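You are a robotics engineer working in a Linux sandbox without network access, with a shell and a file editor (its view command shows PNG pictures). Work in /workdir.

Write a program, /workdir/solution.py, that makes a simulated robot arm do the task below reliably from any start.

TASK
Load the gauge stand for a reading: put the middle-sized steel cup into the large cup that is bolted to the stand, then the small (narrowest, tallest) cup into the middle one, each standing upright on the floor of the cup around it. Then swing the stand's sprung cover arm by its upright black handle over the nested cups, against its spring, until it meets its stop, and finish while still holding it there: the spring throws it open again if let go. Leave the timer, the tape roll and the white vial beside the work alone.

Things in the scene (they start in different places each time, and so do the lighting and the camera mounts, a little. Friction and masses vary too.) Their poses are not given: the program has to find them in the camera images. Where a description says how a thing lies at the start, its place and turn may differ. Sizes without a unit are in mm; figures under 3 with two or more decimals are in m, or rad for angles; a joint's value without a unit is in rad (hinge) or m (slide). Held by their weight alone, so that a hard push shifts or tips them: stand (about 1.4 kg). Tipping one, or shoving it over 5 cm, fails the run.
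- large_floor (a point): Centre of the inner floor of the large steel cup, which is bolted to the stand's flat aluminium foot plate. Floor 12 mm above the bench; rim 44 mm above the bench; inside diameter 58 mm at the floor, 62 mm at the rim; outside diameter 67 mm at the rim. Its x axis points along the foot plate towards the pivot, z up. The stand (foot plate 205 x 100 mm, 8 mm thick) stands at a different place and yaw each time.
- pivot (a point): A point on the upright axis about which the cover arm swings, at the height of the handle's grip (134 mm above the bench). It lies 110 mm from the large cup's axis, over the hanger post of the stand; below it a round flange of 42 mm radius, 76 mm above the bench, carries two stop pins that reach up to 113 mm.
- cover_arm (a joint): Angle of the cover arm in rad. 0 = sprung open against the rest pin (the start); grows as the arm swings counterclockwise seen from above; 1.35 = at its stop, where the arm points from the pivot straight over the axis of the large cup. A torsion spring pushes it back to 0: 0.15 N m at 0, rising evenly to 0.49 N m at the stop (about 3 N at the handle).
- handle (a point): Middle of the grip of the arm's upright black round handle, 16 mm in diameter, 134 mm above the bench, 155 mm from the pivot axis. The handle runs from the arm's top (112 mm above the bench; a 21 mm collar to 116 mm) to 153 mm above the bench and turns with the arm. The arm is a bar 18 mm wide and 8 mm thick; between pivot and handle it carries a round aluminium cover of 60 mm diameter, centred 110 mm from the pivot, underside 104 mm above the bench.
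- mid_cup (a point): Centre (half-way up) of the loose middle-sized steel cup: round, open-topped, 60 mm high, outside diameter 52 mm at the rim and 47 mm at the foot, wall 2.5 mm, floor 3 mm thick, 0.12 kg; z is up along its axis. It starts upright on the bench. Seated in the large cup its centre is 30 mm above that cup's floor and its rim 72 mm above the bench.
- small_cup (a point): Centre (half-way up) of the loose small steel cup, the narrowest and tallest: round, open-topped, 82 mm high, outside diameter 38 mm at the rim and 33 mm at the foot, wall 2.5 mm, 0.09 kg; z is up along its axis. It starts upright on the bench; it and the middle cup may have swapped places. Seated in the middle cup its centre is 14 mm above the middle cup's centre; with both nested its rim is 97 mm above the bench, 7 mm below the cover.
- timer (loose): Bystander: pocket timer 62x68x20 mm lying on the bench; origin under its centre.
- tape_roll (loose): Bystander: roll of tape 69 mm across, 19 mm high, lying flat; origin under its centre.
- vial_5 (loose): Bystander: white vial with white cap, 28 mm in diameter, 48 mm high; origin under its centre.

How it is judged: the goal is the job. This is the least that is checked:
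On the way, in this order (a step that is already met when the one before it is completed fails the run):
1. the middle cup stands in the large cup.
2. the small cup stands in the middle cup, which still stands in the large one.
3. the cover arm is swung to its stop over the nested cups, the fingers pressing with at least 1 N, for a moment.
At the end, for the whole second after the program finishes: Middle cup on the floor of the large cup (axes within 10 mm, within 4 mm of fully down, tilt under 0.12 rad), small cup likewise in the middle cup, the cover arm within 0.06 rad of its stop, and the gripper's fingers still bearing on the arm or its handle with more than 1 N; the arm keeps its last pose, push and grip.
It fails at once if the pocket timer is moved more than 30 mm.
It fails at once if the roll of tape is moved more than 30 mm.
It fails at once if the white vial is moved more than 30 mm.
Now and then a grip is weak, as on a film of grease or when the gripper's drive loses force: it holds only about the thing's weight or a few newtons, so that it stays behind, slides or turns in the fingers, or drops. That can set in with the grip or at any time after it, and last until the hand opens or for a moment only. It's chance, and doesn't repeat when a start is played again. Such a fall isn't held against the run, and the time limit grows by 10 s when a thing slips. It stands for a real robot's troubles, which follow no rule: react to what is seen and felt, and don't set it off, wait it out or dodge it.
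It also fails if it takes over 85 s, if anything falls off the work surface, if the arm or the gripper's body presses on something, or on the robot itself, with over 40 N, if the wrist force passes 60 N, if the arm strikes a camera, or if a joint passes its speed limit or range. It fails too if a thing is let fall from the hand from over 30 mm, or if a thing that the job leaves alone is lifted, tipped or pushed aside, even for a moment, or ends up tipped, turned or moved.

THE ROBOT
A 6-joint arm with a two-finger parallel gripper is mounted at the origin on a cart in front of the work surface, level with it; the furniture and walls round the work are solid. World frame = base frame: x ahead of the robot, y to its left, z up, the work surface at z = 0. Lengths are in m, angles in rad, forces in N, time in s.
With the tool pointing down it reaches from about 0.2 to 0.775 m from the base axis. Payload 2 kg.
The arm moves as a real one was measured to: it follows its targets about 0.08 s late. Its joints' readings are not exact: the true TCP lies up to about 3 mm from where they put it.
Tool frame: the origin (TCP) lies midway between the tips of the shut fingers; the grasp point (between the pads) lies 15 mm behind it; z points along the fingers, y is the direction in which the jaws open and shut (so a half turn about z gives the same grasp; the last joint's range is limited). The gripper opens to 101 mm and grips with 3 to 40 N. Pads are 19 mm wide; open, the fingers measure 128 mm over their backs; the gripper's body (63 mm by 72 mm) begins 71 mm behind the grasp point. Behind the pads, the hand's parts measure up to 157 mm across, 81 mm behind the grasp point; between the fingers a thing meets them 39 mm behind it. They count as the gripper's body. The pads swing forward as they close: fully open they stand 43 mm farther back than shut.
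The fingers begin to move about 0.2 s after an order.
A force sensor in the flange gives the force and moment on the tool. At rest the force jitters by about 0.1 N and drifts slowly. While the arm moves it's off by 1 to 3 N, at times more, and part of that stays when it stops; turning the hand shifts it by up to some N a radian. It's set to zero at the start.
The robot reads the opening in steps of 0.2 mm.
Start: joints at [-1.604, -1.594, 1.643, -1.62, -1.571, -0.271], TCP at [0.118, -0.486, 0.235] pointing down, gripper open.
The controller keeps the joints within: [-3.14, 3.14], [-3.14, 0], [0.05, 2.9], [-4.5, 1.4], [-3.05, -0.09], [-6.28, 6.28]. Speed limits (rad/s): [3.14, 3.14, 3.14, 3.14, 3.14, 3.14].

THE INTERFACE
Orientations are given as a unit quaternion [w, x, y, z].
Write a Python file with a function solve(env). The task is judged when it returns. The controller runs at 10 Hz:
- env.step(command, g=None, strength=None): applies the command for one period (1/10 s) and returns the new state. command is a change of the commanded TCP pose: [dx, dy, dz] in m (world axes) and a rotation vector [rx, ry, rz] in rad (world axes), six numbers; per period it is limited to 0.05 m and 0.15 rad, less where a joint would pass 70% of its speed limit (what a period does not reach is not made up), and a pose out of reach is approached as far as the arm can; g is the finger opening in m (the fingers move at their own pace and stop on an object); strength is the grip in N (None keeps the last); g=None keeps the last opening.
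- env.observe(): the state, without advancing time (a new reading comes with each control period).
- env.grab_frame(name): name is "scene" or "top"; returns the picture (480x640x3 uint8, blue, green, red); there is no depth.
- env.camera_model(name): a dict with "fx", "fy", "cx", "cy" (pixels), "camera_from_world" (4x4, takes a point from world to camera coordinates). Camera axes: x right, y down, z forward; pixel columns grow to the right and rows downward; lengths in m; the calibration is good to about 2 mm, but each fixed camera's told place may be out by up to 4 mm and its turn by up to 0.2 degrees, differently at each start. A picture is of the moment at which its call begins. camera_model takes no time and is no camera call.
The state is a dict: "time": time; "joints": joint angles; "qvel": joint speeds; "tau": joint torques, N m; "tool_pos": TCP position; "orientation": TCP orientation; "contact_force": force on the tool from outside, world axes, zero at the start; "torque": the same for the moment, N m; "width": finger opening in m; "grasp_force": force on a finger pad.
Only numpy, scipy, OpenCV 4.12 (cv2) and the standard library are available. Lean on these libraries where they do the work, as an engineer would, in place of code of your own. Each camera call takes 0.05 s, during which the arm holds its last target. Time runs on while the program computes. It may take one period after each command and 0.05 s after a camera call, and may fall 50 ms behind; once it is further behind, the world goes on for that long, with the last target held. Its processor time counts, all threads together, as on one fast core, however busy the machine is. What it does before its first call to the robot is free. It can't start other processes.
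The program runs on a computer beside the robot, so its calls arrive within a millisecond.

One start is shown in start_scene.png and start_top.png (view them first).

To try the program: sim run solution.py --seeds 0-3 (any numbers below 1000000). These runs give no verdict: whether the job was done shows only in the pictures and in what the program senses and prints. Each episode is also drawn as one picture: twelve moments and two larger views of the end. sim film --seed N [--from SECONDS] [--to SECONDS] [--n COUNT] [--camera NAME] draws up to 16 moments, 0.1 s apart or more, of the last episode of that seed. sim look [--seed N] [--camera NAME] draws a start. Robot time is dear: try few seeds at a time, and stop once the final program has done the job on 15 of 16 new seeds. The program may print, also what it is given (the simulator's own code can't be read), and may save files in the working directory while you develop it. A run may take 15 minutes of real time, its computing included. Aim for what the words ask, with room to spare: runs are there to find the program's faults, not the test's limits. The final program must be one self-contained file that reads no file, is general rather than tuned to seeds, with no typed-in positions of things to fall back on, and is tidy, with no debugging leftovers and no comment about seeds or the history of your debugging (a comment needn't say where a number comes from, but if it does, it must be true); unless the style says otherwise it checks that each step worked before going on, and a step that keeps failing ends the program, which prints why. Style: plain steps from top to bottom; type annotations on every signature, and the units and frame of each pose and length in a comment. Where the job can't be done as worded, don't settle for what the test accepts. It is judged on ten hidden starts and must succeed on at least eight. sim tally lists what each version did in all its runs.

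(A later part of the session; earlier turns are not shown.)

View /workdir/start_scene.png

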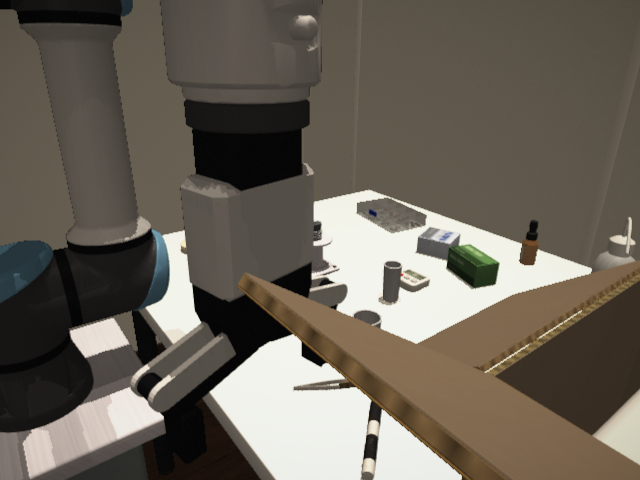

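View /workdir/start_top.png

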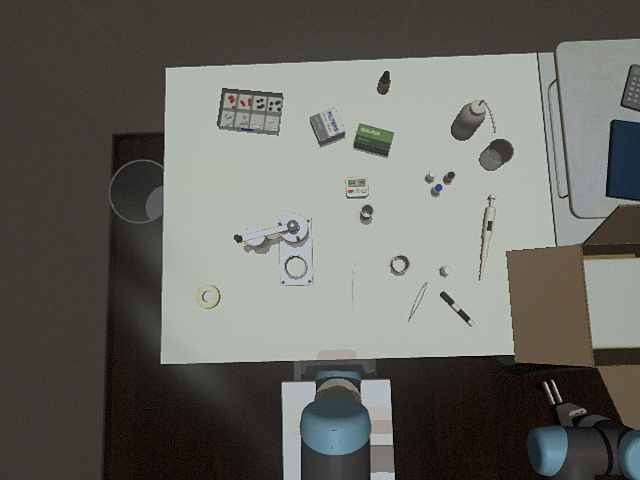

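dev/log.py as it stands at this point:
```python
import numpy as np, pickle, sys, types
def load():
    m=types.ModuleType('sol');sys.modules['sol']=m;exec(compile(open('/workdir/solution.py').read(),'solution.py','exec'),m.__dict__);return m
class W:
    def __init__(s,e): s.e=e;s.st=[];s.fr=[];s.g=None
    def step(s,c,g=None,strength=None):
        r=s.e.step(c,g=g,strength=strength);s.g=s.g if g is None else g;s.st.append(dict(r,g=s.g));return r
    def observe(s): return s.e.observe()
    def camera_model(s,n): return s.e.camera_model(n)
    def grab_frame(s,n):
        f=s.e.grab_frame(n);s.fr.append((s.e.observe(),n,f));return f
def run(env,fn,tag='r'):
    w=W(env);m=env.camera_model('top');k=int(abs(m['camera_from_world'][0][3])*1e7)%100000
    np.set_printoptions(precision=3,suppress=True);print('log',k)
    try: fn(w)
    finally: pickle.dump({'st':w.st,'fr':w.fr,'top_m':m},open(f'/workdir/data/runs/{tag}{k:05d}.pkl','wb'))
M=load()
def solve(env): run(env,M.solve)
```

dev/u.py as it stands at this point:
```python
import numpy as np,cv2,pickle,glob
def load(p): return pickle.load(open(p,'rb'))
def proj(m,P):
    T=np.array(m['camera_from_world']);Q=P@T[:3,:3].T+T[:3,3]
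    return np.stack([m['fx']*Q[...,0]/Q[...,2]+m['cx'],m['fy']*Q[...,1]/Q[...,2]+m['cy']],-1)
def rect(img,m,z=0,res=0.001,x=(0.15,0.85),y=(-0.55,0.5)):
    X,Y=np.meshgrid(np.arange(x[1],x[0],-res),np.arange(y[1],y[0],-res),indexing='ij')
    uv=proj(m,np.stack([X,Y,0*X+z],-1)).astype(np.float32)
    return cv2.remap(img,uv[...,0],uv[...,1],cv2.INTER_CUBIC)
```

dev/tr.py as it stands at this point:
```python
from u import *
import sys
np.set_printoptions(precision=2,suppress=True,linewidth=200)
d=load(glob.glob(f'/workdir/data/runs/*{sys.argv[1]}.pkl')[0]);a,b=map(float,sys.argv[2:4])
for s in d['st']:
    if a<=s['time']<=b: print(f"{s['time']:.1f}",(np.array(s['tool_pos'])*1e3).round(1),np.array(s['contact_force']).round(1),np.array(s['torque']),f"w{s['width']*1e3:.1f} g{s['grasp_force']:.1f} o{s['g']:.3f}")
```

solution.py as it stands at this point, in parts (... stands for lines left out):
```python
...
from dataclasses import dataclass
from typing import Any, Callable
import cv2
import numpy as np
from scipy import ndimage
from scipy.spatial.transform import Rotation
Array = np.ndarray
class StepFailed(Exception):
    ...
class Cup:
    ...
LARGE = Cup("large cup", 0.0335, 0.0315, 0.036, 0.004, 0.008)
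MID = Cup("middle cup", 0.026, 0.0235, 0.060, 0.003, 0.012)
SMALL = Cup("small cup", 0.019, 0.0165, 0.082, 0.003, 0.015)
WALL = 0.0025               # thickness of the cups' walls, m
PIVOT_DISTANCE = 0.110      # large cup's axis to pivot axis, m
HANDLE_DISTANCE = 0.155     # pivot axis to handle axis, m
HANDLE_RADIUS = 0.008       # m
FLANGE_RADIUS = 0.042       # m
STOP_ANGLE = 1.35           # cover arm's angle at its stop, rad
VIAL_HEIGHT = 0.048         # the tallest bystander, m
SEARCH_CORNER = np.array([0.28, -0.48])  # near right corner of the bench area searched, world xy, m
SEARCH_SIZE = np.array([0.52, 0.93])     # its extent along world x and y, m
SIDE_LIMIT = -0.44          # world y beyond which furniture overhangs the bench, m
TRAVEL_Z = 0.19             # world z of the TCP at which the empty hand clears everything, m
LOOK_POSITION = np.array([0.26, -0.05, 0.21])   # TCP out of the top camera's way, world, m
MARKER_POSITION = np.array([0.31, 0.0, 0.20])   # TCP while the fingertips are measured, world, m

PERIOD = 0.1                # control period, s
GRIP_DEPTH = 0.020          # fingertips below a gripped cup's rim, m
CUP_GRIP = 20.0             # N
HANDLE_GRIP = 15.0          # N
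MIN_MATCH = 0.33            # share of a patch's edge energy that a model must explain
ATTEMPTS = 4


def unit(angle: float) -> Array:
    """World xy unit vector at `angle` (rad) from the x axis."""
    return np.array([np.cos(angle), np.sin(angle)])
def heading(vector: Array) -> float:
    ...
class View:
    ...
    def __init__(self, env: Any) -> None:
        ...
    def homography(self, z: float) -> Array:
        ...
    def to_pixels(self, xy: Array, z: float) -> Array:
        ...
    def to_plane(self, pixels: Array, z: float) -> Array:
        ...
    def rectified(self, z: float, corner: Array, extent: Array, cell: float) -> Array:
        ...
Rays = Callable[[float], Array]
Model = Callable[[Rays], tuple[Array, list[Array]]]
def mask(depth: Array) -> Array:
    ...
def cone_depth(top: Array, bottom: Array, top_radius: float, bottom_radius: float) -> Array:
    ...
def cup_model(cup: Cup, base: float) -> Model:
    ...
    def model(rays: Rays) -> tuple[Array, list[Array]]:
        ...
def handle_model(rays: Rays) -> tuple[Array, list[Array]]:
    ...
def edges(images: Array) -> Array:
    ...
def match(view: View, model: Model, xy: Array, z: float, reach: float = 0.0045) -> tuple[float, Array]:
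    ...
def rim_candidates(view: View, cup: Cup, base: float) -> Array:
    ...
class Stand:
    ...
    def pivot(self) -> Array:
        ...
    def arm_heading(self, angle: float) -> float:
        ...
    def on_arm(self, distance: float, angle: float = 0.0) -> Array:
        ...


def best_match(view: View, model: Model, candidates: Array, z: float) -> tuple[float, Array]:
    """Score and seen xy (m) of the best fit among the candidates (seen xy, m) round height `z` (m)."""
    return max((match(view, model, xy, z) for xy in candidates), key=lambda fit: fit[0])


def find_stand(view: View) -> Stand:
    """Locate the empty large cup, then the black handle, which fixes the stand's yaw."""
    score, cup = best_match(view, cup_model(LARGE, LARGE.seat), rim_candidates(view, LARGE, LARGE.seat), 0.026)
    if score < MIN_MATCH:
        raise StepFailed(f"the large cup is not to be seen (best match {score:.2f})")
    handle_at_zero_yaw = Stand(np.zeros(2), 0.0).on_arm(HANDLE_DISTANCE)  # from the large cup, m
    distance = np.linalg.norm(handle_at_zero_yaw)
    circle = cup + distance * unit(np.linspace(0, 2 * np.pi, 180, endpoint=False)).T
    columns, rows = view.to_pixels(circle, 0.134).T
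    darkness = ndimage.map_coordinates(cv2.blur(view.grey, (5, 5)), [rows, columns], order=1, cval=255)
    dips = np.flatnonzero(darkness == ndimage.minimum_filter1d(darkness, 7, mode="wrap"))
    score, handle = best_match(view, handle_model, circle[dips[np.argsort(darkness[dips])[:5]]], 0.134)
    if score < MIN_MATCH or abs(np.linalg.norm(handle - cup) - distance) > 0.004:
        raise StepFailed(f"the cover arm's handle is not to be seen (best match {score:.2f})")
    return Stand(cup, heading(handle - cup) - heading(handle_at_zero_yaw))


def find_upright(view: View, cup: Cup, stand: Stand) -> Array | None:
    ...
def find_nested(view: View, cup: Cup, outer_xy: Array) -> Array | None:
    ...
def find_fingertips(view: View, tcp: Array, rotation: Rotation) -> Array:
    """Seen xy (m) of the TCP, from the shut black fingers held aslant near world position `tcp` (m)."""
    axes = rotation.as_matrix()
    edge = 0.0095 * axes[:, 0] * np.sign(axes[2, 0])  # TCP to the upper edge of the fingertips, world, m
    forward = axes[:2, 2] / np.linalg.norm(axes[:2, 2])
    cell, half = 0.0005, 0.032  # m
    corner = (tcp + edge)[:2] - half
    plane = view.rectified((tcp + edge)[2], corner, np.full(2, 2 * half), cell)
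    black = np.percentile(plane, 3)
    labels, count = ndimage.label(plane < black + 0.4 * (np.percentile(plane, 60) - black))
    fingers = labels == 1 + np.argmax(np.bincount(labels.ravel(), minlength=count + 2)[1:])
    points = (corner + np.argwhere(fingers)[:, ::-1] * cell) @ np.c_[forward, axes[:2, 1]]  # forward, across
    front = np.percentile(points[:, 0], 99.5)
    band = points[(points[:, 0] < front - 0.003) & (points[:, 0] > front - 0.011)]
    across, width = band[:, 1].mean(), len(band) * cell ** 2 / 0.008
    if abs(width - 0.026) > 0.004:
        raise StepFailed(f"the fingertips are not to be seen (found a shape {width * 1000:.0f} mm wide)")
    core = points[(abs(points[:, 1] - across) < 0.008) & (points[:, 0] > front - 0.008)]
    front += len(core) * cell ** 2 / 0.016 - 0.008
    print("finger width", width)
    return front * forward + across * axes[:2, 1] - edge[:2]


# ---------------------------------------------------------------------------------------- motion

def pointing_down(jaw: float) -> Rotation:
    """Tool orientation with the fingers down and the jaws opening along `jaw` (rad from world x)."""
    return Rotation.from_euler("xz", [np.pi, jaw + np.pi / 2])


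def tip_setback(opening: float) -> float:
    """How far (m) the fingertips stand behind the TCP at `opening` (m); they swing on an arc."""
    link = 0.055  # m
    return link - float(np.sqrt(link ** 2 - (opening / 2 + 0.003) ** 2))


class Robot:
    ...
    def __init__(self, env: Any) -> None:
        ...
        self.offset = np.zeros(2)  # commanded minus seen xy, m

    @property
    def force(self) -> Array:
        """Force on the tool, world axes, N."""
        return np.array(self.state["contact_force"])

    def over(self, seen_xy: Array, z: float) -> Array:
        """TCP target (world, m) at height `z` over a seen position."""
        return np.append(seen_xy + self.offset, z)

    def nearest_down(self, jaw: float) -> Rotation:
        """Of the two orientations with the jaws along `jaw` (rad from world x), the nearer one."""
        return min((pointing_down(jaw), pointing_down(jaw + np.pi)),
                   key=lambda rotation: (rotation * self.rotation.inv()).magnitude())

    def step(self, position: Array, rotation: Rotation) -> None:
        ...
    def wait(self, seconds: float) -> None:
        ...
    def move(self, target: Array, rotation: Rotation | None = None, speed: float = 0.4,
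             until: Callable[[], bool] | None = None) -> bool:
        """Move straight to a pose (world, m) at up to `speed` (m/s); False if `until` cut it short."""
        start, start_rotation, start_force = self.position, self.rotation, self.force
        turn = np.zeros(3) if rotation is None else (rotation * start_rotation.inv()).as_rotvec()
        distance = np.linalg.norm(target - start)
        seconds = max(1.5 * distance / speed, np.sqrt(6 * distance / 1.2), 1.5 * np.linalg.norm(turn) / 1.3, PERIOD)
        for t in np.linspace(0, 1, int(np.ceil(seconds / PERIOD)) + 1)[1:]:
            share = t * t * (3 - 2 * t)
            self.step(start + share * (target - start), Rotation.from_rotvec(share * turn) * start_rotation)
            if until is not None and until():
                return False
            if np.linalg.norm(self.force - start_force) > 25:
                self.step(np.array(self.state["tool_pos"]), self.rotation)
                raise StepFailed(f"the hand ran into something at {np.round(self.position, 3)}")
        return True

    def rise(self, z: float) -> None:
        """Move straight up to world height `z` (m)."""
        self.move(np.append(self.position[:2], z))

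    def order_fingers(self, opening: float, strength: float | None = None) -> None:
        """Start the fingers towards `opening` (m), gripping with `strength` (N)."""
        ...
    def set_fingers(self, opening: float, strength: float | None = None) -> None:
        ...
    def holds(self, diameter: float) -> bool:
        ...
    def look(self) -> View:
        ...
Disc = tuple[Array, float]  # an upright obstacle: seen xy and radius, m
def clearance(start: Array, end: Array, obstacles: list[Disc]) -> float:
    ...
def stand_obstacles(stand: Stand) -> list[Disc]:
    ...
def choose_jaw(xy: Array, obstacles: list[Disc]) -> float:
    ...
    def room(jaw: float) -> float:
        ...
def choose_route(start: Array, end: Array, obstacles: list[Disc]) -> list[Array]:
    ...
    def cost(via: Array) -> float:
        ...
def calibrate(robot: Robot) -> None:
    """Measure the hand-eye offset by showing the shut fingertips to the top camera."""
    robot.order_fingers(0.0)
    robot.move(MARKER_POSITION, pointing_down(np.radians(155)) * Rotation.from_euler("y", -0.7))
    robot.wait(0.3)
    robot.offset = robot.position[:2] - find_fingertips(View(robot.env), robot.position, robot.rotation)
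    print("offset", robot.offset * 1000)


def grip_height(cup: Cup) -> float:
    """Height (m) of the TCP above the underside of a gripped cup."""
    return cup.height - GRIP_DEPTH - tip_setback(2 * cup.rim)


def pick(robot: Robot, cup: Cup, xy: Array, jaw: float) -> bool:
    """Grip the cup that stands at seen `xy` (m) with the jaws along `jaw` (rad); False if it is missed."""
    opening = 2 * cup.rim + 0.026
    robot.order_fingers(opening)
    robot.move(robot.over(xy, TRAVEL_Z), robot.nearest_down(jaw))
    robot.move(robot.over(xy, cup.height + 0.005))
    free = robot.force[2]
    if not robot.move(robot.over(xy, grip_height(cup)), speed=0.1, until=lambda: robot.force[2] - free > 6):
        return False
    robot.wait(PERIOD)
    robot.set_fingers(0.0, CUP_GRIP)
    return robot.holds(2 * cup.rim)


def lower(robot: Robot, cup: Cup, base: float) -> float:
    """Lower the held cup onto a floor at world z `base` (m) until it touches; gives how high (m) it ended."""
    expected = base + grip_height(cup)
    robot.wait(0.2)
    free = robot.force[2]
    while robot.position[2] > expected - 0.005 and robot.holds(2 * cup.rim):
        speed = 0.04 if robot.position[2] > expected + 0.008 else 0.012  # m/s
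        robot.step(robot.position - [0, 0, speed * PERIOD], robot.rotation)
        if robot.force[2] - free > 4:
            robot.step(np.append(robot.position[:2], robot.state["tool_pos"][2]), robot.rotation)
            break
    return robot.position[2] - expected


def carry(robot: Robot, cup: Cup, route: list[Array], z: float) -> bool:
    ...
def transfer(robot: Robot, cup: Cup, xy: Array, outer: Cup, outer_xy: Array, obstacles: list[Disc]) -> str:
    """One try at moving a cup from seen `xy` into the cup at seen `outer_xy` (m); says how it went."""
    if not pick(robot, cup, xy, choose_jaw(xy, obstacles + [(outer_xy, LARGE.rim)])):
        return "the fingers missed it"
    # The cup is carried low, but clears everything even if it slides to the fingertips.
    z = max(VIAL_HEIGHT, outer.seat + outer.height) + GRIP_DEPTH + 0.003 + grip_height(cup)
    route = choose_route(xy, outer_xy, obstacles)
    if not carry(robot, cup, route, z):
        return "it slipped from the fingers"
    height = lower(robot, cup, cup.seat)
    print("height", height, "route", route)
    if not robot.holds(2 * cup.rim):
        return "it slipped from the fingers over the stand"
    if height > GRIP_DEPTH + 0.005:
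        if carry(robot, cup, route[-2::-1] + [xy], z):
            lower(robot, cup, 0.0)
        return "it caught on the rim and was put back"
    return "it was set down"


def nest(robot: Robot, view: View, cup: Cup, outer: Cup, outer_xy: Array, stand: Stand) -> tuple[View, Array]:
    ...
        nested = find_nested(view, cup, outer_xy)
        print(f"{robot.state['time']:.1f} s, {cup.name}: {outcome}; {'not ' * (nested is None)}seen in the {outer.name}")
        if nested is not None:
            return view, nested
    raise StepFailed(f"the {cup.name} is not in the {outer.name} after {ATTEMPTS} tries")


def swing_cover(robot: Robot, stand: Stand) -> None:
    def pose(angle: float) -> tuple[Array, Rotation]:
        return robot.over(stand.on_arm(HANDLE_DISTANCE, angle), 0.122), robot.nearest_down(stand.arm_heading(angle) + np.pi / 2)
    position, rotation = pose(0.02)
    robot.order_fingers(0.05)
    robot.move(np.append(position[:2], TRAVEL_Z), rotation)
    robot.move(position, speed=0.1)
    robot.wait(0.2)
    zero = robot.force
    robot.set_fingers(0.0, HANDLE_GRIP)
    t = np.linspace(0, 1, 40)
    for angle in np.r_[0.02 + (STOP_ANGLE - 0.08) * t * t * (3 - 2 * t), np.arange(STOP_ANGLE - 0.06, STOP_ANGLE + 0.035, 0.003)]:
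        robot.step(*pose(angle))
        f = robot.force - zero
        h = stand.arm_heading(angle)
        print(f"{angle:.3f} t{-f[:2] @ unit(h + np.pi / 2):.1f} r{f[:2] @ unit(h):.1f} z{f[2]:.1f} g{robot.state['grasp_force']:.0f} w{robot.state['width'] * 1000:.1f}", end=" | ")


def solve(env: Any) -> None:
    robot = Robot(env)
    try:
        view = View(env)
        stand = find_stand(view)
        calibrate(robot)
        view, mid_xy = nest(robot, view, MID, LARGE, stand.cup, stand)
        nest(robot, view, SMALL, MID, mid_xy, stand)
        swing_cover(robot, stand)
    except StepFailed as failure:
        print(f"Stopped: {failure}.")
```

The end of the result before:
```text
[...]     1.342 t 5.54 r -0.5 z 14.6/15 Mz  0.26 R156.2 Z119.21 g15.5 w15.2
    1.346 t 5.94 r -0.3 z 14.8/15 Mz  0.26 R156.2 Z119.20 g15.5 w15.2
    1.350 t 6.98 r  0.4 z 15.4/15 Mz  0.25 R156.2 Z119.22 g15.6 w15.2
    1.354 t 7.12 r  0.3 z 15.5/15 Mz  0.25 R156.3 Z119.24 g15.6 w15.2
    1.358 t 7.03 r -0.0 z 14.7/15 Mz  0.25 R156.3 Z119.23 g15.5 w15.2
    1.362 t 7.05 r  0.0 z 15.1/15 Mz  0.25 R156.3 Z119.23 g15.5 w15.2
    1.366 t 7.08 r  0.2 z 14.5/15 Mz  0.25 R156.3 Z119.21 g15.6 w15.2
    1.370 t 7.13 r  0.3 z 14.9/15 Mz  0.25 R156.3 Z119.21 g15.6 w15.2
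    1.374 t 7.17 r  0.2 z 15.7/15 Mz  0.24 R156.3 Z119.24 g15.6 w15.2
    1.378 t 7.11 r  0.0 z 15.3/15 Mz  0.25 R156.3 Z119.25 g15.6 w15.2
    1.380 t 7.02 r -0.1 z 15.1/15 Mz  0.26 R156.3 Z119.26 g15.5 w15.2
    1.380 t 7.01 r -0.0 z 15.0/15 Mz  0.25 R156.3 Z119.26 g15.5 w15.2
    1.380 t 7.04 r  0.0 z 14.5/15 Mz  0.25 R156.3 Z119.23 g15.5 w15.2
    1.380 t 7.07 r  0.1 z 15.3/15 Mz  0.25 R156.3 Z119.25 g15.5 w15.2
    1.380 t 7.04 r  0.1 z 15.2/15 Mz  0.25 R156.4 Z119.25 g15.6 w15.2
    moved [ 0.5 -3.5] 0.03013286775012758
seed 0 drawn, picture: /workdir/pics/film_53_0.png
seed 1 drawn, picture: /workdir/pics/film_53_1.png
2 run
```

```bash
cd /workdir; python3 - <<'E'
s=open('solution.py').read()
def rep(a,b):
    global s
    assert s.count(a)==1,a
    s=s.replace(a,b)
i=s.index('def swing_cover');j=s.index('def solve')
s=s[:i]+'''class HandleGrip:
    """Leads the cover arm by its handle while pressing the stand onto the bench.

    The stand's weight alone does not hold it against the spring: it would turn with the arm. The
    press adds friction; it is light while the handle overhangs the foot plate, where it could tip
    the stand. The hand also gives way along the arm, so that it does not drag the pivot.
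    """

    def __init__(self, robot: Robot, stand: Stand) -> None:
        """Take hold of the handle of the open arm."""
        self.robot, self.stand = robot, stand
        self.angle = 0.015  # rad; off the rest pin, so that the closing fingers do not push on the pin
        self.radius = HANDLE_DISTANCE  # pivot axis to TCP, m
        self.z = HANDLE_GRIP_Z         # world z of the TCP, m
        self.jaw_at_rest = wrapped_jaw(stand.arm_heading(0.0) + np.pi / 2)
        position, rotation = self.pose()
        robot.order_fingers(0.05)
        robot.travel(np.append(position[:2], TRAVEL_Z), rotation)
        robot.move(position, speed=0.1)
        robot.wait(0.3)
        self.free_force, self.free_moment = robot.force, robot.moment
        robot.set_fingers(0.0, HANDLE_GRIP)

    def pose(self) -> tuple[Array, Rotation]:
        """Pose of the TCP (world, m), with the jaws along the handle's path."""
        position = self.robot.over(self.stand.on_arm(self.radius, self.angle), self.z)
        return position, pointing_down(self.jaw_at_rest + self.angle)

    def loads(self) -> tuple[float, float, float]:
        """The hand's push along the handle's path, its push towards the pivot, and its press downwards (N).

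        The level forces are taken from the moment, which drifts far less as the hand turns.
        """
        direction = self.stand.arm_heading(self.angle)
        level = (self.free_moment - self.robot.moment)[:2] / SENSOR_LEVER
        return level @ unit(direction), level @ unit(direction + np.pi / 2), self.robot.force[2] - self.free_force[2]

    def advance(self, change: float) -> bool:
        """Regulate for one period and turn the arm by `change` (rad); forwards only if the press holds."""
        _, inward, press = self.loads()
        wanted = np.interp(self.angle, [0.0, 0.5, 0.95], [2.5, 7.0, 20.0])  # N
        self.z = max(self.z + np.clip(3e-5 * (press - wanted), -0.0004, 0.0004), HANDLE_GRIP_Z - 0.010)
        self.radius = np.clip(self.radius + np.clip(7e-5 * inward, -0.0003, 0.0003),
                              HANDLE_DISTANCE - 0.004, HANDLE_DISTANCE + 0.004)
        allowed = change <= 0 or press > 0.7 * wanted - 1
        self.angle += change * allowed
        self.robot.step(*self.pose())
        return allowed

    def holds(self) -> bool:
        return self.robot.holds(2 * HANDLE_RADIUS)

    def swing_to_stop(self) -> str | None:
        """Swing until the stop is felt; gives the reason if it is not."""
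        slow_from = STOP_ANGLE - 0.06
        pushes: list[float] = []  # N, over the slow last stretch
        stalled = 0.0  # s
        while self.angle < STOP_ANGLE + 0.1:
            if not self.holds():
                return "the handle is not between the fingers"
            if not self.advance(float(np.clip(0.4 * (slow_from - self.angle), 0.004, 0.025))):
                stalled += PERIOD
                if stalled > 4:
                    return "the fingers slide on the handle"
            elif self.angle > slow_from:
                pushes.append(self.loads()[0])
                if len(pushes) > 4 and pushes[-1] > max(pushes[:-4]) + 0.8:
                    return self.check_at_stop(max(pushes[:-4]))
        return "the stop was not felt"

    def check_at_stop(self, spring: float) -> str | None:
        """Watch that the hand goes on pushing harder than the `spring` alone asks (N); gives the reason if not."""
        for _ in range(5):
            self.advance(0.0)
        push, _, press = self.loads()
        print(f"{self.robot.state['time']:.1f} s, cover arm: stop felt at {self.angle:.3f} rad, "
              f"pushing {push - spring:.1f} N beyond the spring, pressing down with {press:.0f} N")
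        if not self.holds() or self.robot.state["grasp_force"] < 2 or push < spring - 0.5:
            return "the hold did not last"
        return None

    def give_back(self) -> None:
        """Lead the arm back until the spring no longer pushes, and let go."""
        while self.angle > 0.015:
            self.advance(-min(0.04, self.angle - 0.0149))
        self.robot.set_fingers(0.05)


def close_cover(robot: Robot, view: View, cup_xy: Array) -> None:
    """Swing the cover arm of the stand whose large cup is at seen `cup_xy` (m) to its stop and hold it."""
    for _ in range(ATTEMPTS):
        grip = HandleGrip(robot, find_stand(view, cup_xy))
        trouble = grip.swing_to_stop()
        if trouble is None:
            return
        print(f"{robot.state['time']:.1f} s, cover arm: {trouble}")
        grip.give_back()
        view = robot.look()
    raise StepFailed(f"the cover arm is not at its stop after {ATTEMPTS} tries")


'''+s[j:]
rep('''        stand = find_stand(view)
''','''        stand = find_stand(view, find_large_cup(view))
''')
rep('''        nest(robot, view, SMALL, MID, mid_xy, stand)
        swing_cover(robot, stand)
''','''        view, _ = nest(robot, view, SMALL, MID, mid_xy, stand)
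        close_cover(robot, view, stand.cup)
''')
rep('''def find_stand(view: View) -> Stand:
    """Locate the empty large cup, then the black handle, which fixes the stand's yaw."""
''','''def find_large_cup(view: View) -> Array:
    """Seen xy (m) of the empty large cup."""
''')
rep('''    handle_at_zero_yaw = Stand''','''    return cup


def find_stand(view: View, cup: Array) -> Stand:
    """The stand whose large cup is at seen xy `cup` (m); the black handle gives its yaw."""
    handle_at_zero_yaw = Stand''')
rep("HANDLE_GRIP = 15.0          # N\n","""HANDLE_GRIP = 25.0          # N
HANDLE_GRIP_Z = 0.120       # world z of the TCP on the handle, just above its collar, m
SENSOR_LEVER = 0.28         # force sensor to the pads, m
""")
i=s.index('    def nearest_down');j=s.index('    def step(')
s=s[:i]+s[j:]
rep('''def tip_setback''','''def wrapped_jaw(jaw: float) -> float:
    """The equivalent jaw direction (rad from world x) that keeps the last joint from winding up."""
    return (jaw - np.pi / 4) % np.pi + np.pi / 4


def tip_setback''')
rep('''    def over(self''','''    @property
    def moment(self) -> Array:
        """Moment on the tool about the sensor, world axes, N m."""
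        return np.array(self.state["torque"])

    def over(self''')
rep("robot.move(robot.over(xy, TRAVEL_Z), robot.nearest_down(jaw))","robot.travel(robot.over(xy, TRAVEL_Z), pointing_down(wrapped_jaw(jaw)))")
rep('''    def rise(self''','''    def travel(self, target: Array, rotation: Rotation) -> None:
        """Move through free space to a pose (world, m) and check that the arm is there."""
        for _ in range(ATTEMPTS):
            self.move(target, rotation)
            self.wait(0.2)
            reached = np.array(self.state["tool_pos"])
            turned = Rotation.from_quat(self.state["orientation"], scalar_first=True)
            if np.linalg.norm(reached - target) < 0.001 and (turned * rotation.inv()).magnitude() < 0.005:
                return
            self.position, self.rotation = reached, turned
        raise StepFailed(f"the arm cannot reach {np.round(target, 3)}")

    def rise(self''')
rep("1.5 * np.linalg.norm(turn) / 1.3","1.5 * np.linalg.norm(turn) / 1.1")
rep('''    robot.move(MARKER_POSITION, pointing_down(np.radians(155)) * Rotation.from_euler("y", -0.7))
    robot.wait(0.3)
''','''    robot.travel(MARKER_POSITION, pointing_down(np.radians(155)) * Rotation.from_euler("y", -0.7))
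''')
rep("speed = 0.04 if robot.position[2] > expected + 0.008 else 0.012  # m/s","speed = 0.018 if robot.position[2] > expected + 0.004 else 0.008  # m/s")
rep('    print("finger width", width)\n','')
rep('print("height", height, "route", route)','print("height", round(height*1000,1))')
open('solution.py','w').write(s)
E
sim run dev/log.py --seeds 1-8
```

```text
seed 1: ran (47.99 s, 0.49 s of it while the program computed)
  peaks (forces smoothed over 0.04 s; joint_speed as a share of its limit): {'wrist_N': 21.79, 'joint_speed': 0.39}
  printed:
    log 34272
    offset [ 5.273 -3.963]
    height 0.8
    nested middle cup: 0.48 [ 3. -2.]
    18.9 s, middle cup: it was set down; seen in the large cup
    height 1.7
    nested small cup: 0.46 [ 1.  -1.5]
    34.0 s, small cup: it was set down; seen in the middle cup
    46.7 s, cover arm: stop felt at 1.348 rad, pushing 2.8 N beyond the spring, pressing down with 20 N
seed 2: ran (42.79 s, 0.49 s of it while the program computed)
  peaks (forces smoothed over 0.04 s; joint_speed as a share of its limit): {'wrist_N': 23.04, 'joint_speed': 0.55}
  printed:
    log 71849
    offset [-0.463 -0.458]
    height 0.6
    nested middle cup: 0.42 [0.5 0. ]
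    16.4 s, middle cup: it was set down; seen in the large cup
    height 0.1
    nested small cup: 0.53 [0.5 0. ]
    29.4 s, small cup: it was set down; seen in the middle cup
    41.5 s, cover arm: stop felt at 1.368 rad, pushing 4.3 N beyond the spring, pressing down with 20 N
seed 3: ran (44.96 s, 0.46 s of it while the program computed)
  peaks (forces smoothed over 0.04 s; joint_speed as a share of its limit): {'wrist_N': 21.64, 'joint_speed': 0.5}
  printed:
    log 92720
    offset [1.684 4.008]
    height 0.5
    nested middle cup: 0.50 [0.  0.5]
    17.2 s, middle cup: it was set down; seen in the large cup
    height 0.1
    nested small cup: 0.35 [0. 0.]
    31.0 s, small cup: it was set down; seen in the middle cup
    43.7 s, cover arm: stop felt at 1.360 rad, pushing 3.5 N beyond the spring, pressing down with 21 N
seed 4: ran (43.39 s, 0.49 s of it while the program computed)
  peaks (forces smoothed over 0.04 s; joint_speed as a share of its limit): {'wrist_N': 21.56, 'joint_speed': 0.59}
  printed:
    log 82788
    offset [ 5.961 -1.089]
    height 0.6
    nested middle cup: 0.56 [ 1.5 -1. ]
    16.2 s, middle cup: it was set down; seen in the large cup
    height 0.2
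    nested small cup: 0.45 [ 1.  -0.5]
    29.9 s, small cup: it was set down; seen in the middle cup
    42.1 s, cover arm: stop felt at 1.356 rad, pushing 3.2 N beyond the spring, pressing down with 20 N
seed 5: ran (45.27 s, 0.47 s of it while the program computed)
  peaks (forces smoothed over 0.04 s; joint_speed as a share of its limit): {'wrist_N': 21.54, 'joint_speed': 0.53}
  printed:
    log 79284
    offset [ 3.035 -0.006]
    height 0.1
    nested middle cup: 0.40 [ 0.5 -1. ]
    16.5 s, middle cup: it was set down; seen in the large cup
    height 0.3
    nested small cup: 0.36 [ 1.5 -1. ]
    31.4 s, small cup: it was set down; seen in the middle cup
    44.0 s, cover arm: stop felt at 1.348 rad, pushing 2.1 N beyond the spring, pressing down with 20 N
seed 6: ran (44.32 s, 0.42 s of it while the program computed)
  peaks (forces smoothed over 0.04 s; joint_speed as a share of its limit): {'wrist_N': 21.69, 'joint_speed': 0.53}
  printed:
    log 89132
    offset [2.292 2.011]
    height -0.0
    nested middle cup: 0.48 [-1.  -0.5]
    16.0 s, middle cup: it was set down; seen in the large cup
    height 0.2
    nested small cup: 0.41 [-1.5 -0.5]
    30.6 s, small cup: it was set down; seen in the middle cup
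    43.0 s, cover arm: stop felt at 1.356 rad, pushing 2.7 N beyond the spring, pressing down with 21 N
seed 7: ran (44.6 s, 0.5 s of it while the program computed)
  peaks (forces smoothed over 0.04 s; joint_speed as a share of its limit): {'wrist_N': 24.53, 'joint_speed': 0.42}
  printed:
    log 48303
    offset [ 1.071 -0.136]
    height 0.6
    nested middle cup: 0.53 [ 2.5 -0.5]
    17.6 s, middle cup: it was set down; seen in the large cup
    height 5.0
    nested small cup: 0.46 [ 1. -1.]
    31.1 s, small cup: it was set down; seen in the middle cup
    43.3 s, cover arm: stop felt at 1.360 rad, pushing 2.4 N beyond the spring, pressing down with 20 N
seed 8: ran (45.58 s, 0.48 s of it while the program computed)
  peaks (forces smoothed over 0.04 s; joint_speed as a share of its limit): {'wrist_N': 22.07, 'joint_speed': 0.49}
  printed:
    log 62666
    offset [3.55  1.261]
    height 0.0
    nested middle cup: 0.56 [1. 0.]
    16.5 s, middle cup: it was set down; seen in the large cup
    height 0.2
    nested small cup: 0.44 [1. 0.]
    31.4 s, small cup: it was set down; seen in the middle cup
    44.3 s, cover arm: stop felt at 1.356 rad, pushing 2.9 N beyond the spring, pressing down with 20 N
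seed 1 drawn, picture: /workdir/pics/film_61_1.png
seed 2 drawn, picture: /workdir/pics/film_61_2.png
seed 3 drawn, picture: /workdir/pics/film_61_3.png
seed 4 drawn, picture: /workdir/pics/film_61_4.png
seed 5 drawn, picture: /workdir/pics/film_61_5.png
seed 6 drawn, picture: /workdir/pics/film_61_6.png
seed 7 drawn, picture: /workdir/pics/film_61_7.png
seed 8 drawn, picture: /workdir/pics/film_61_8.png
8 run
```

View /workdir/pics/film_61_1.png

```bash
cd /workdir; cat > dev/ev.py <<'E'
from u import *
import sys
# grip-force changes while holding, i.e. weak-grip events
for k in sys.argv[1:]:
    d=load(glob.glob(f'/workdir/data/runs/[rd]{int(k):05d}.pkl')[0]);st=d['st'];o=[]
    for i in range(8,len(st)):
        a,b=st[i-1],st[i]
        if all(s['g']==0 for s in st[i-7:i+1]) and a['width']>.005 and a['time']>4 and (abs(b['grasp_force']-a['grasp_force'])>2.5 or abs(b['width']-a['width'])>.0005):
            o.append(f"{b['time']:.1f}:g{a['grasp_force']:.0f}>{b['grasp_force']:.0f},w{b['width']*1e3:.1f},z{b['tool_pos'][2]*1e3:.0f}")
    print(k,' '.join(o))
E
python3 dev/ev.py 34272 71849 92720 82788 79284 89132 48303 62666; python3 dev/tr.py 48303 20.5 29.5 | cut -c1-100
```

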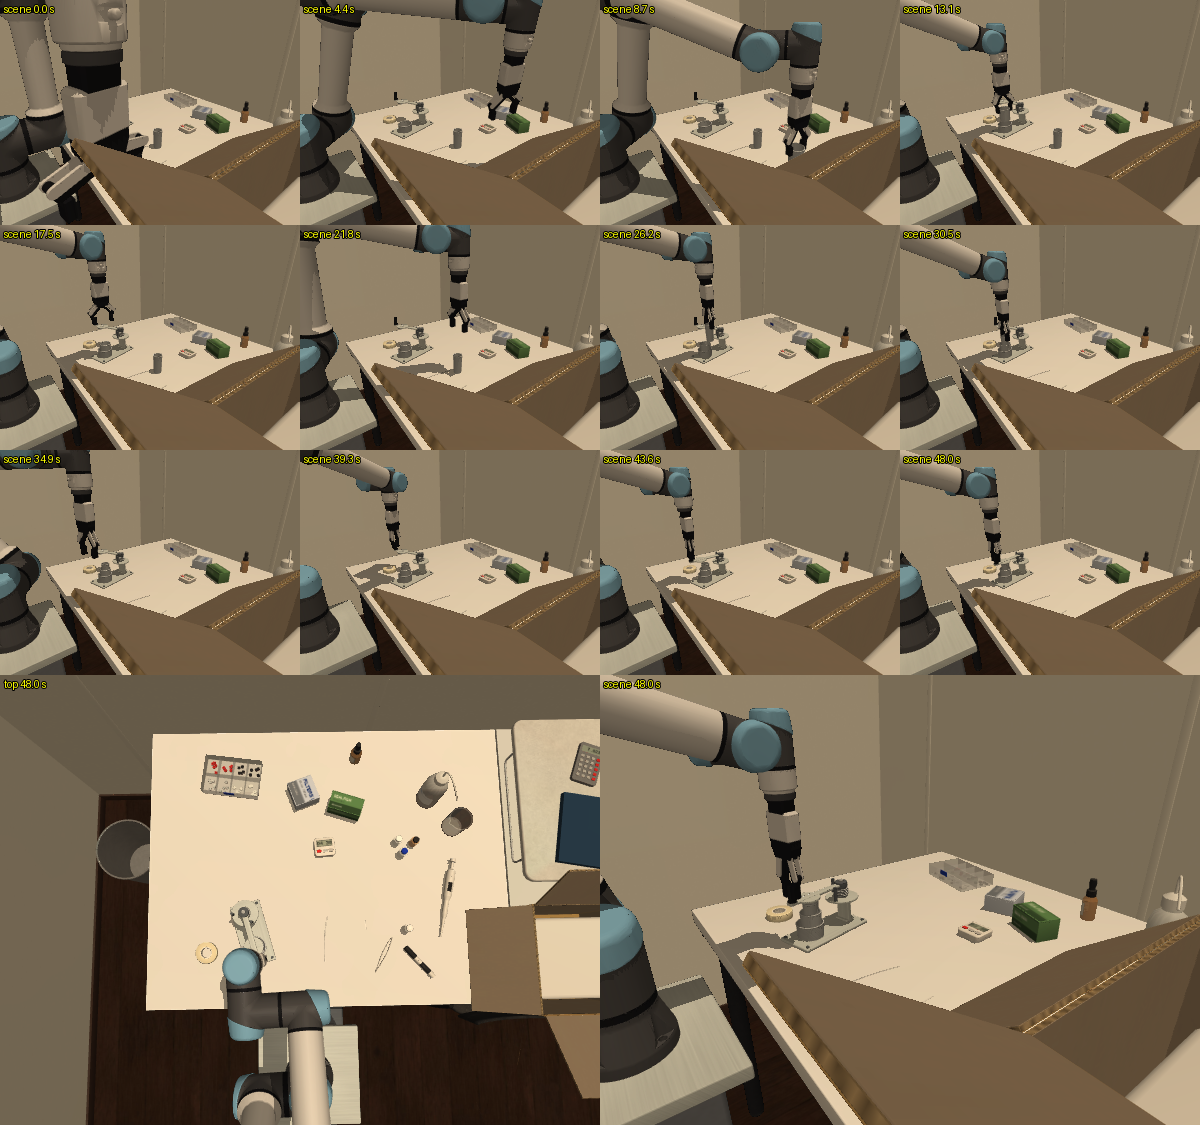

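```text
34272 24.0:g19>24,w35.4,z91
71849 
92720 
82788 
79284 
89132 
48303 22.4:g19>7,w36.0,z126 22.5:g7>27,w35.1,z140 28.3:g29>27,w35.1,z77
62666 
20.5 [541.  -64.1 100.6] [-1.1 -3.  -0.4] [-0.06  0.04  0.01] w64.1 g0.0 o0.064
20.6 [540.8 -64.1  90.8] [-0.5 -3.2  0.1] [-0.06  0.04  0.01] w63.9 g0.0 o0.064
20.7 [541.  -64.1  86.3] [-1.  -3.2  0.3] [-0.08  0.03  0.01] w63.9 g0.0 o0.064
20.8 [541.2 -64.2  82. ] [ 0.1 -2.7  1. ] [-0.06  0.02  0.01] w63.9 g0.0 o0.064
20.9 [541.2 -64.2  74.5] [-1.  -2.3  0.5] [-0.06  0.04  0.  ] w63.9 g0.0 o0.064
21.0 [541.1 -64.1  66.2] [-0.8 -2.3  0.1] [-0.06  0.04  0.01] w63.9 g0.0 o0.064
21.1 [540.9 -64.1  60. ] [-1.  -3.2  0.1] [-0.06  0.04  0.01] w63.9 g0.0 o0.064
21.2 [540.9 -64.1  57.5] [-0.7 -3.2  0.3] [-0.07  0.04  0.01] w63.9 g0.0 o0.064
21.3 [541.  -64.1  57.4] [-0.7 -3.3  0.6] [-0.07  0.03  0.01] w63.9 g0.0 o0.000
21.4 [541.1 -64.1  57.4] [-0.9 -3.2  0.4] [-0.07  0.03  0.01] w63.9 g0.0 o0.000
21.5 [541.1 -64.1  57.4] [-0.8 -3.2  0.4] [-0.07  0.03  0.01] w52.6 g0.0 o0.000
21.6 [541.1 -64.1  57.4] [-0.8 -3.4  0.5] [-0.08  0.03  0.01] w39.9 g0.0 o0.000
21.7 [541.2 -64.1  57.6] [-1.3 -2.4  3.7] [0.24 0.18 0.01] w35.8 g18.3 o0.000
21.8 [541.2 -64.1  57.6] [-1.1 -2.3  3.6] [0.23 0.17 0.01] w35.8 g18.3 o0.000
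21.9 [540.9 -64.1  58.6] [-0.7 -3.3 -0.8] [-0.07  0.04  0.01] w35.8 g18.7 o0.000
22.0 [540.8 -64.   64.2] [-0.8 -2.6 -1.3] [-0.06  0.03  0.01] w35.8 g18.7 o0.000
22.1 [540.9 -64.1  75.8] [-0.2 -3.2 -1.4] [-0.05  0.02  0.01] w35.8 g18.7 o0.000
22.2 [541.  -64.1  91.4] [-0.5 -2.3 -0.5] [-0.05  0.02  0.01] w35.8 g18.7 o0.000
22.3 [541.1 -64.1 108.8] [-0.8 -3.4 -1.2] [-0.06  0.02  0.01] w35.8 g18.7 o0.000
22.4 [541.2 -64.2 125.6] [-0.1 -3.  -0.7] [-0.06  0.02  0.01] w36.0 g6.9 o0.000
22.5 [541.2 -64.2 139.7] [-0.7 -3.4 -0.5] [-0.05  0.02  0.01] w35.1 g27.3 o0.000
22.6 [541.3 -64.2 148.9] [-0.9 -3.5 -0.2] [-0.06  0.02  0.01] w35.1 g27.3 o0.000
22.7 [541.4 -63.2 152.2] [-0.2 -3.3 -1.1] [-0.1   0.03  0.01] w35.1 g27.3 o0.000
22.8 [542.5 -58.4 152.4] [-0.4 -3.7 -0.5] [-0.15  0.05  0.01] w35.1 g27.3 o0.000
22.9 [544.8 -48.4 152.3] [-0.8 -3.2 -0.7] [-0.14  0.05  0.01] w35.1 g27.3 o0.000
23.0 [548.2 -34.3 152.3] [-1.4 -3.8 -1.4] [-0.11  0.04  0.01] w35.1 g27.3 o0.000
23.1 [552.2 -17.3 152.3] [-0.9 -3.1 -1.2] [-0.1   0.04  0.01] w35.1 g27.3 o0.000
23.2 [556.7   1.4 152.3] [-0.3 -2.6 -0.6] [-0.08  0.03  0.01] w35.1 g27.3 o0.000
23.3 [561.2  20.4 152.3] [-1.1 -3.4 -1.4] [-0.06  0.03  0.01] w35.1 g27.3 o0.000
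23.4 [565.4  38.5 152.3] [-0.8 -3.2 -1.4] [-0.03  0.02  0.01] w35.1 g27.3 o0.000
23.5 [569.1  54.4 152.3] [-0.6 -3.2 -1.5] [-0.03  0.02  0.01] w35.1 g27.3 o0.000
23.6 [572.   66.8 152.4] [-0.3 -2.9 -0.6] [-0.    0.02  0.01] w35.1 g27.3 o0.000
23.7 [573.8  74.5 152.3] [-0.6 -2.7 -0.9] [0.01 0.01 0.02] w35.1 g27.3 o0.000
23.8 [574.5  77.2 152.3] [-0.5 -2.9 -1. ] [-0.02  0.02  0.01] w35.1 g27.3 o0.000
23.9 [574.5  77.4 152.3] [-0.5 -3.1 -1.4] [-0.06  0.03  0.01] w35.1 g27.3 o0.000
24.0 [574.6  77.4 151.8] [-0.6 -2.9 -0.9] [-0.06  0.03  0.01] w35.1 g27.3 o0.000
24.1 [574.5  77.4 150.1] [-0.7 -3.4 -0.9] [-0.06  0.04  0.01] w35.1 g27.3 o0.000
24.2 [574.5  77.4 148.3] [-0.4 -3.3 -0.5] [-0.06  0.03  0.01] w35.1 g27.3 o0.000
24.3 [574.5  77.4 146.5] [-0.7 -3.2 -0. ] [-0.06  0.04  0.01] w35.1 g27.3 o0.000
24.4 [574.5  77.4 144.7] [-0.7 -3.  -1. ] [-0.07  0.03  0.01] w35.1 g27.3 o0.000
24.5 [574.5  77.4 142.9] [-0.7 -3.2 -0.6] [-0.07  0.04  0.01] w35.1 g27.3 o0.000
24.6 [574.5  77.4 141.1] [-0.7 -3.1 -0.5] [-0.05  0.03  0.  ] w35.1 g27.3 o0.000
24.7 [574.5  77.4 139.3] [-0.8 -3.2 -0.3] [-0.08  0.05  0.02] w35.1 g27.3 o0.000
24.8 [574.5  77.4 137.5] [-0.6 -3.1 -0.4] [-0.07  0.03  0.01] w35.1 g27.3 o0.000
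24.9 [574.5  77.4 135.7] [-0.4 -3.3 -0.8] [-0.07  0.03  0.01] w35.1 g27.3 o0.000
25.0 [574.5  77.4 133.9] [-0.5 -3.  -0.5] [-0.07  0.04  0.01] w35.1 g27.3 o0.000
25.1 [574.5  77.4 132.1] [-0.6 -3.1 -0.4] [-0.07  0.04  0.  ] w35.1 g27.3 o0.000
25.2 [574.5  77.4 130.3] [-0.3 -2.9 -0.5] [-0.07  0.04  0.01] w35.1 g27.3 o0.000
25.3 [574.5  77.4 128.5] [-0.7 -3.3 -0.4] [-0.06  0.04  0.01] w35.1 g27.3 o0.000
25.4 [574.5  77.4 126.7] [-0.4 -3.2 -0.3] [-0.07  0.04  0.02] w35.1 g27.3 o0.000
25.5 [574.5  77.4 124.9] [-0.7 -3.  -0.4] [-0.07  0.04  0.01] w35.1 g27.3 o0.000
25.6 [574.5  77.4 123.1] [-0.7 -3.2 -0.7] [-0.07  0.04  0.01] w35.1 g27.3 o0.000
25.7 [574.5  77.4 121.3] [-0.5 -3.1 -0.2] [-0.06  0.03  0.  ] w35.1 g27.3 o0.000
25.8 [574.5  77.4 119.5] [-0.8 -2.6 -0.2] [-0.07  0.03  0.01] w35.1 g27.3 o0.000
25.9 [574.5  77.4 117.7] [-0.8 -2.7 -0.7] [-0.06  0.03  0.01] w35.1 g27.3 o0.000
26.0 [574.5  77.4 115.9] [-0.7 -3.1 -0.8] [-0.07  0.04  0.01] w35.1 g27.3 o0.000
26.1 [574.5  77.4 114.1] [-0.5 -3.3 -0.4] [-0.07  0.04  0.01] w35.1 g27.3 o0.000
26.2 [574.5  77.4 112.3] [-0.7 -2.8 -0.7] [-0.06  0.04  0.01] w35.1 g27.3 o0.000
26.3 [574.5  77.4 110.5] [-1.1 -3.2 -0.9] [-0.06  0.04  0.01] w35.1 g27.3 o0.000
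26.4 [574.5  77.4 108.7] [-0.7 -3.  -0.5] [-0.06  0.04  0.  ] w35.1 g27.3 o0.000
26.5 [574.5  77.4 106.9] [-0.3 -3.3 -0.5] [-0.07  0.03  0.01] w35.1 g27.3 o0.000
26.6 [574.5  77.4 105.1] [-0.5 -3.1 -0.3] [-0.06  0.03  0.01] w35.1 g27.3 o0.000
26.7 [574.5  77.4 103.3] [-0.6 -3.2 -0.5] [-0.06  0.03  0.02] w35.1 g27.3 o0.000
26.8 [574.5  77.4 101.5] [-0.5 -2.9 -0.9] [-0.06  0.03  0.01] w35.1 g27.3 o0.000
26.9 [574.5  77.4  99.7] [-0.3 -3.5 -0.1] [-0.07  0.04  0.01] w35.1 g27.3 o0.000
27.0 [574.5  77.4  97.9] [-0.8 -3.1 -0.7] [-0.07  0.04  0.01] w35.1 g27.3 o0.000
27.1 [574.5  77.4  96.1] [-1.  -3.4 -0.7] [-0.07  0.04  0.01] w35.1 g27.3 o0.000
27.2 [574.5  77.4  94.3] [-0.7 -3.4 -0.4] [-0.07  0.04  0.01] w35.1 g27.3 o0.000
27.3 [574.5  77.4  92.5] [-0.3 -3.4 -0.8] [-0.07  0.04  0.02] w35.1 g27.3 o0.000
27.4 [574.5  77.4  90.7] [-0.6 -3.1 -0.6] [-0.06  0.04  0.01] w35.1 g27.3 o0.000
27.5 [574.5  77.4  88.9] [-0.9 -2.7 -0.8] [-0.06  0.03  0.01] w35.1 g27.3 o0.000
27.6 [574.5  77.4  87.1] [-0.9 -2.9 -0.5] [-0.06  0.03  0.  ] w35.1 g27.3 o0.000
27.7 [574.5  77.4  85.3] [-0.7 -3.2 -0.4] [-0.06  0.04  0.01] w35.1 g27.3 o0.000
27.8 [574.5  77.4  83.5] [-0.5 -3.2 -0.5] [-0.07  0.03  0.01] w35.1 g27.3 o0.000
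27.9 [574.5  77.4  81.7] [-0.8 -3.1 -0.2] [-0.06  0.04  0.01] w35.1 g27.3 o0.000
28.0 [574.5  77.4  79.9] [-0.7 -2.8 -0.5] [-0.06  0.03  0.01] w35.1 g27.3 o0.000
28.1 [574.5  77.4  78.1] [-0.9 -3.2 -0.2] [-0.07  0.04  0.01] w35.1 g27.3 o0.000
28.2 [575.3  77.4  77.4] [-4.9 -1.9 22.3] [0.57 1.48 0.02] w35.1 g29.5 o0.000
28.3 [575.4  77.5  77.5] [-3.6 -1.4 14.6] [0.4  1.25 0.02] w35.1 g26.8 o0.000
28.4 [574.8  77.4  77.7] [-1.2 -2.5  3. ] [0.12 0.2  0.01] w35.1 g25.7 o0.058
28.5 [574.8  77.4  77.7] [-0.5 -2.7  4. ] [0.12 0.12 0.01] w35.1 g25.8 o0.058
28.6 [574.6  77.4  77.4] [-0.8 -3.   0.3] [-0.06  0.04  0.01] w46.5 g0.0 o0.058
28.7 [574.6  77.4  77.4] [-0.9 -2.6 -0. ] [-0.06  0.04  0.01] w57.6 g0.0 o0.058
28.8 [574.6  77.4  77.4] [-0.5 -3.   0.2] [-0.06  0.04  0.01] w58.0 g0.0 o0.058
28.9 [574.6  77.4  77.4] [-0.6 -2.9  0.2] [-0.06  0.04  0.01] w58.0 g0.0 o0.058
29.0 [574.4  77.4  78.7] [-1.1 -3.3 -0.6] [-0.06  0.04  0.01] w58.0 g0.0 o0.058
29.1 [574.3  77.4  85.5] [-0.6 -2.7 -0.4] [-0.05  0.04  0.01] w58.0 g0.0 o0.058
29.2 [574.4  77.4  99.3] [-0.7 -2.2 -1. ] [-0.06  0.03  0.01] w58.0 g0.0 o0.058
29.3 [574.6  77.4 117.8] [-0.6 -2.5 -0.4] [-0.07  0.02  0.01] w58.0 g0.0 o0.058
29.4 [574.7  77.4 138.4] [ 0.3 -3.6  0.3] [-0.07  0.03  0.01] w58.0 g0.0 o0.058
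29.5 [574.8  77.3 158.4] [-0.2 -2.4  0.7] [-0.06  0.03  0.01] w58.0 g0.0 o0.058
```

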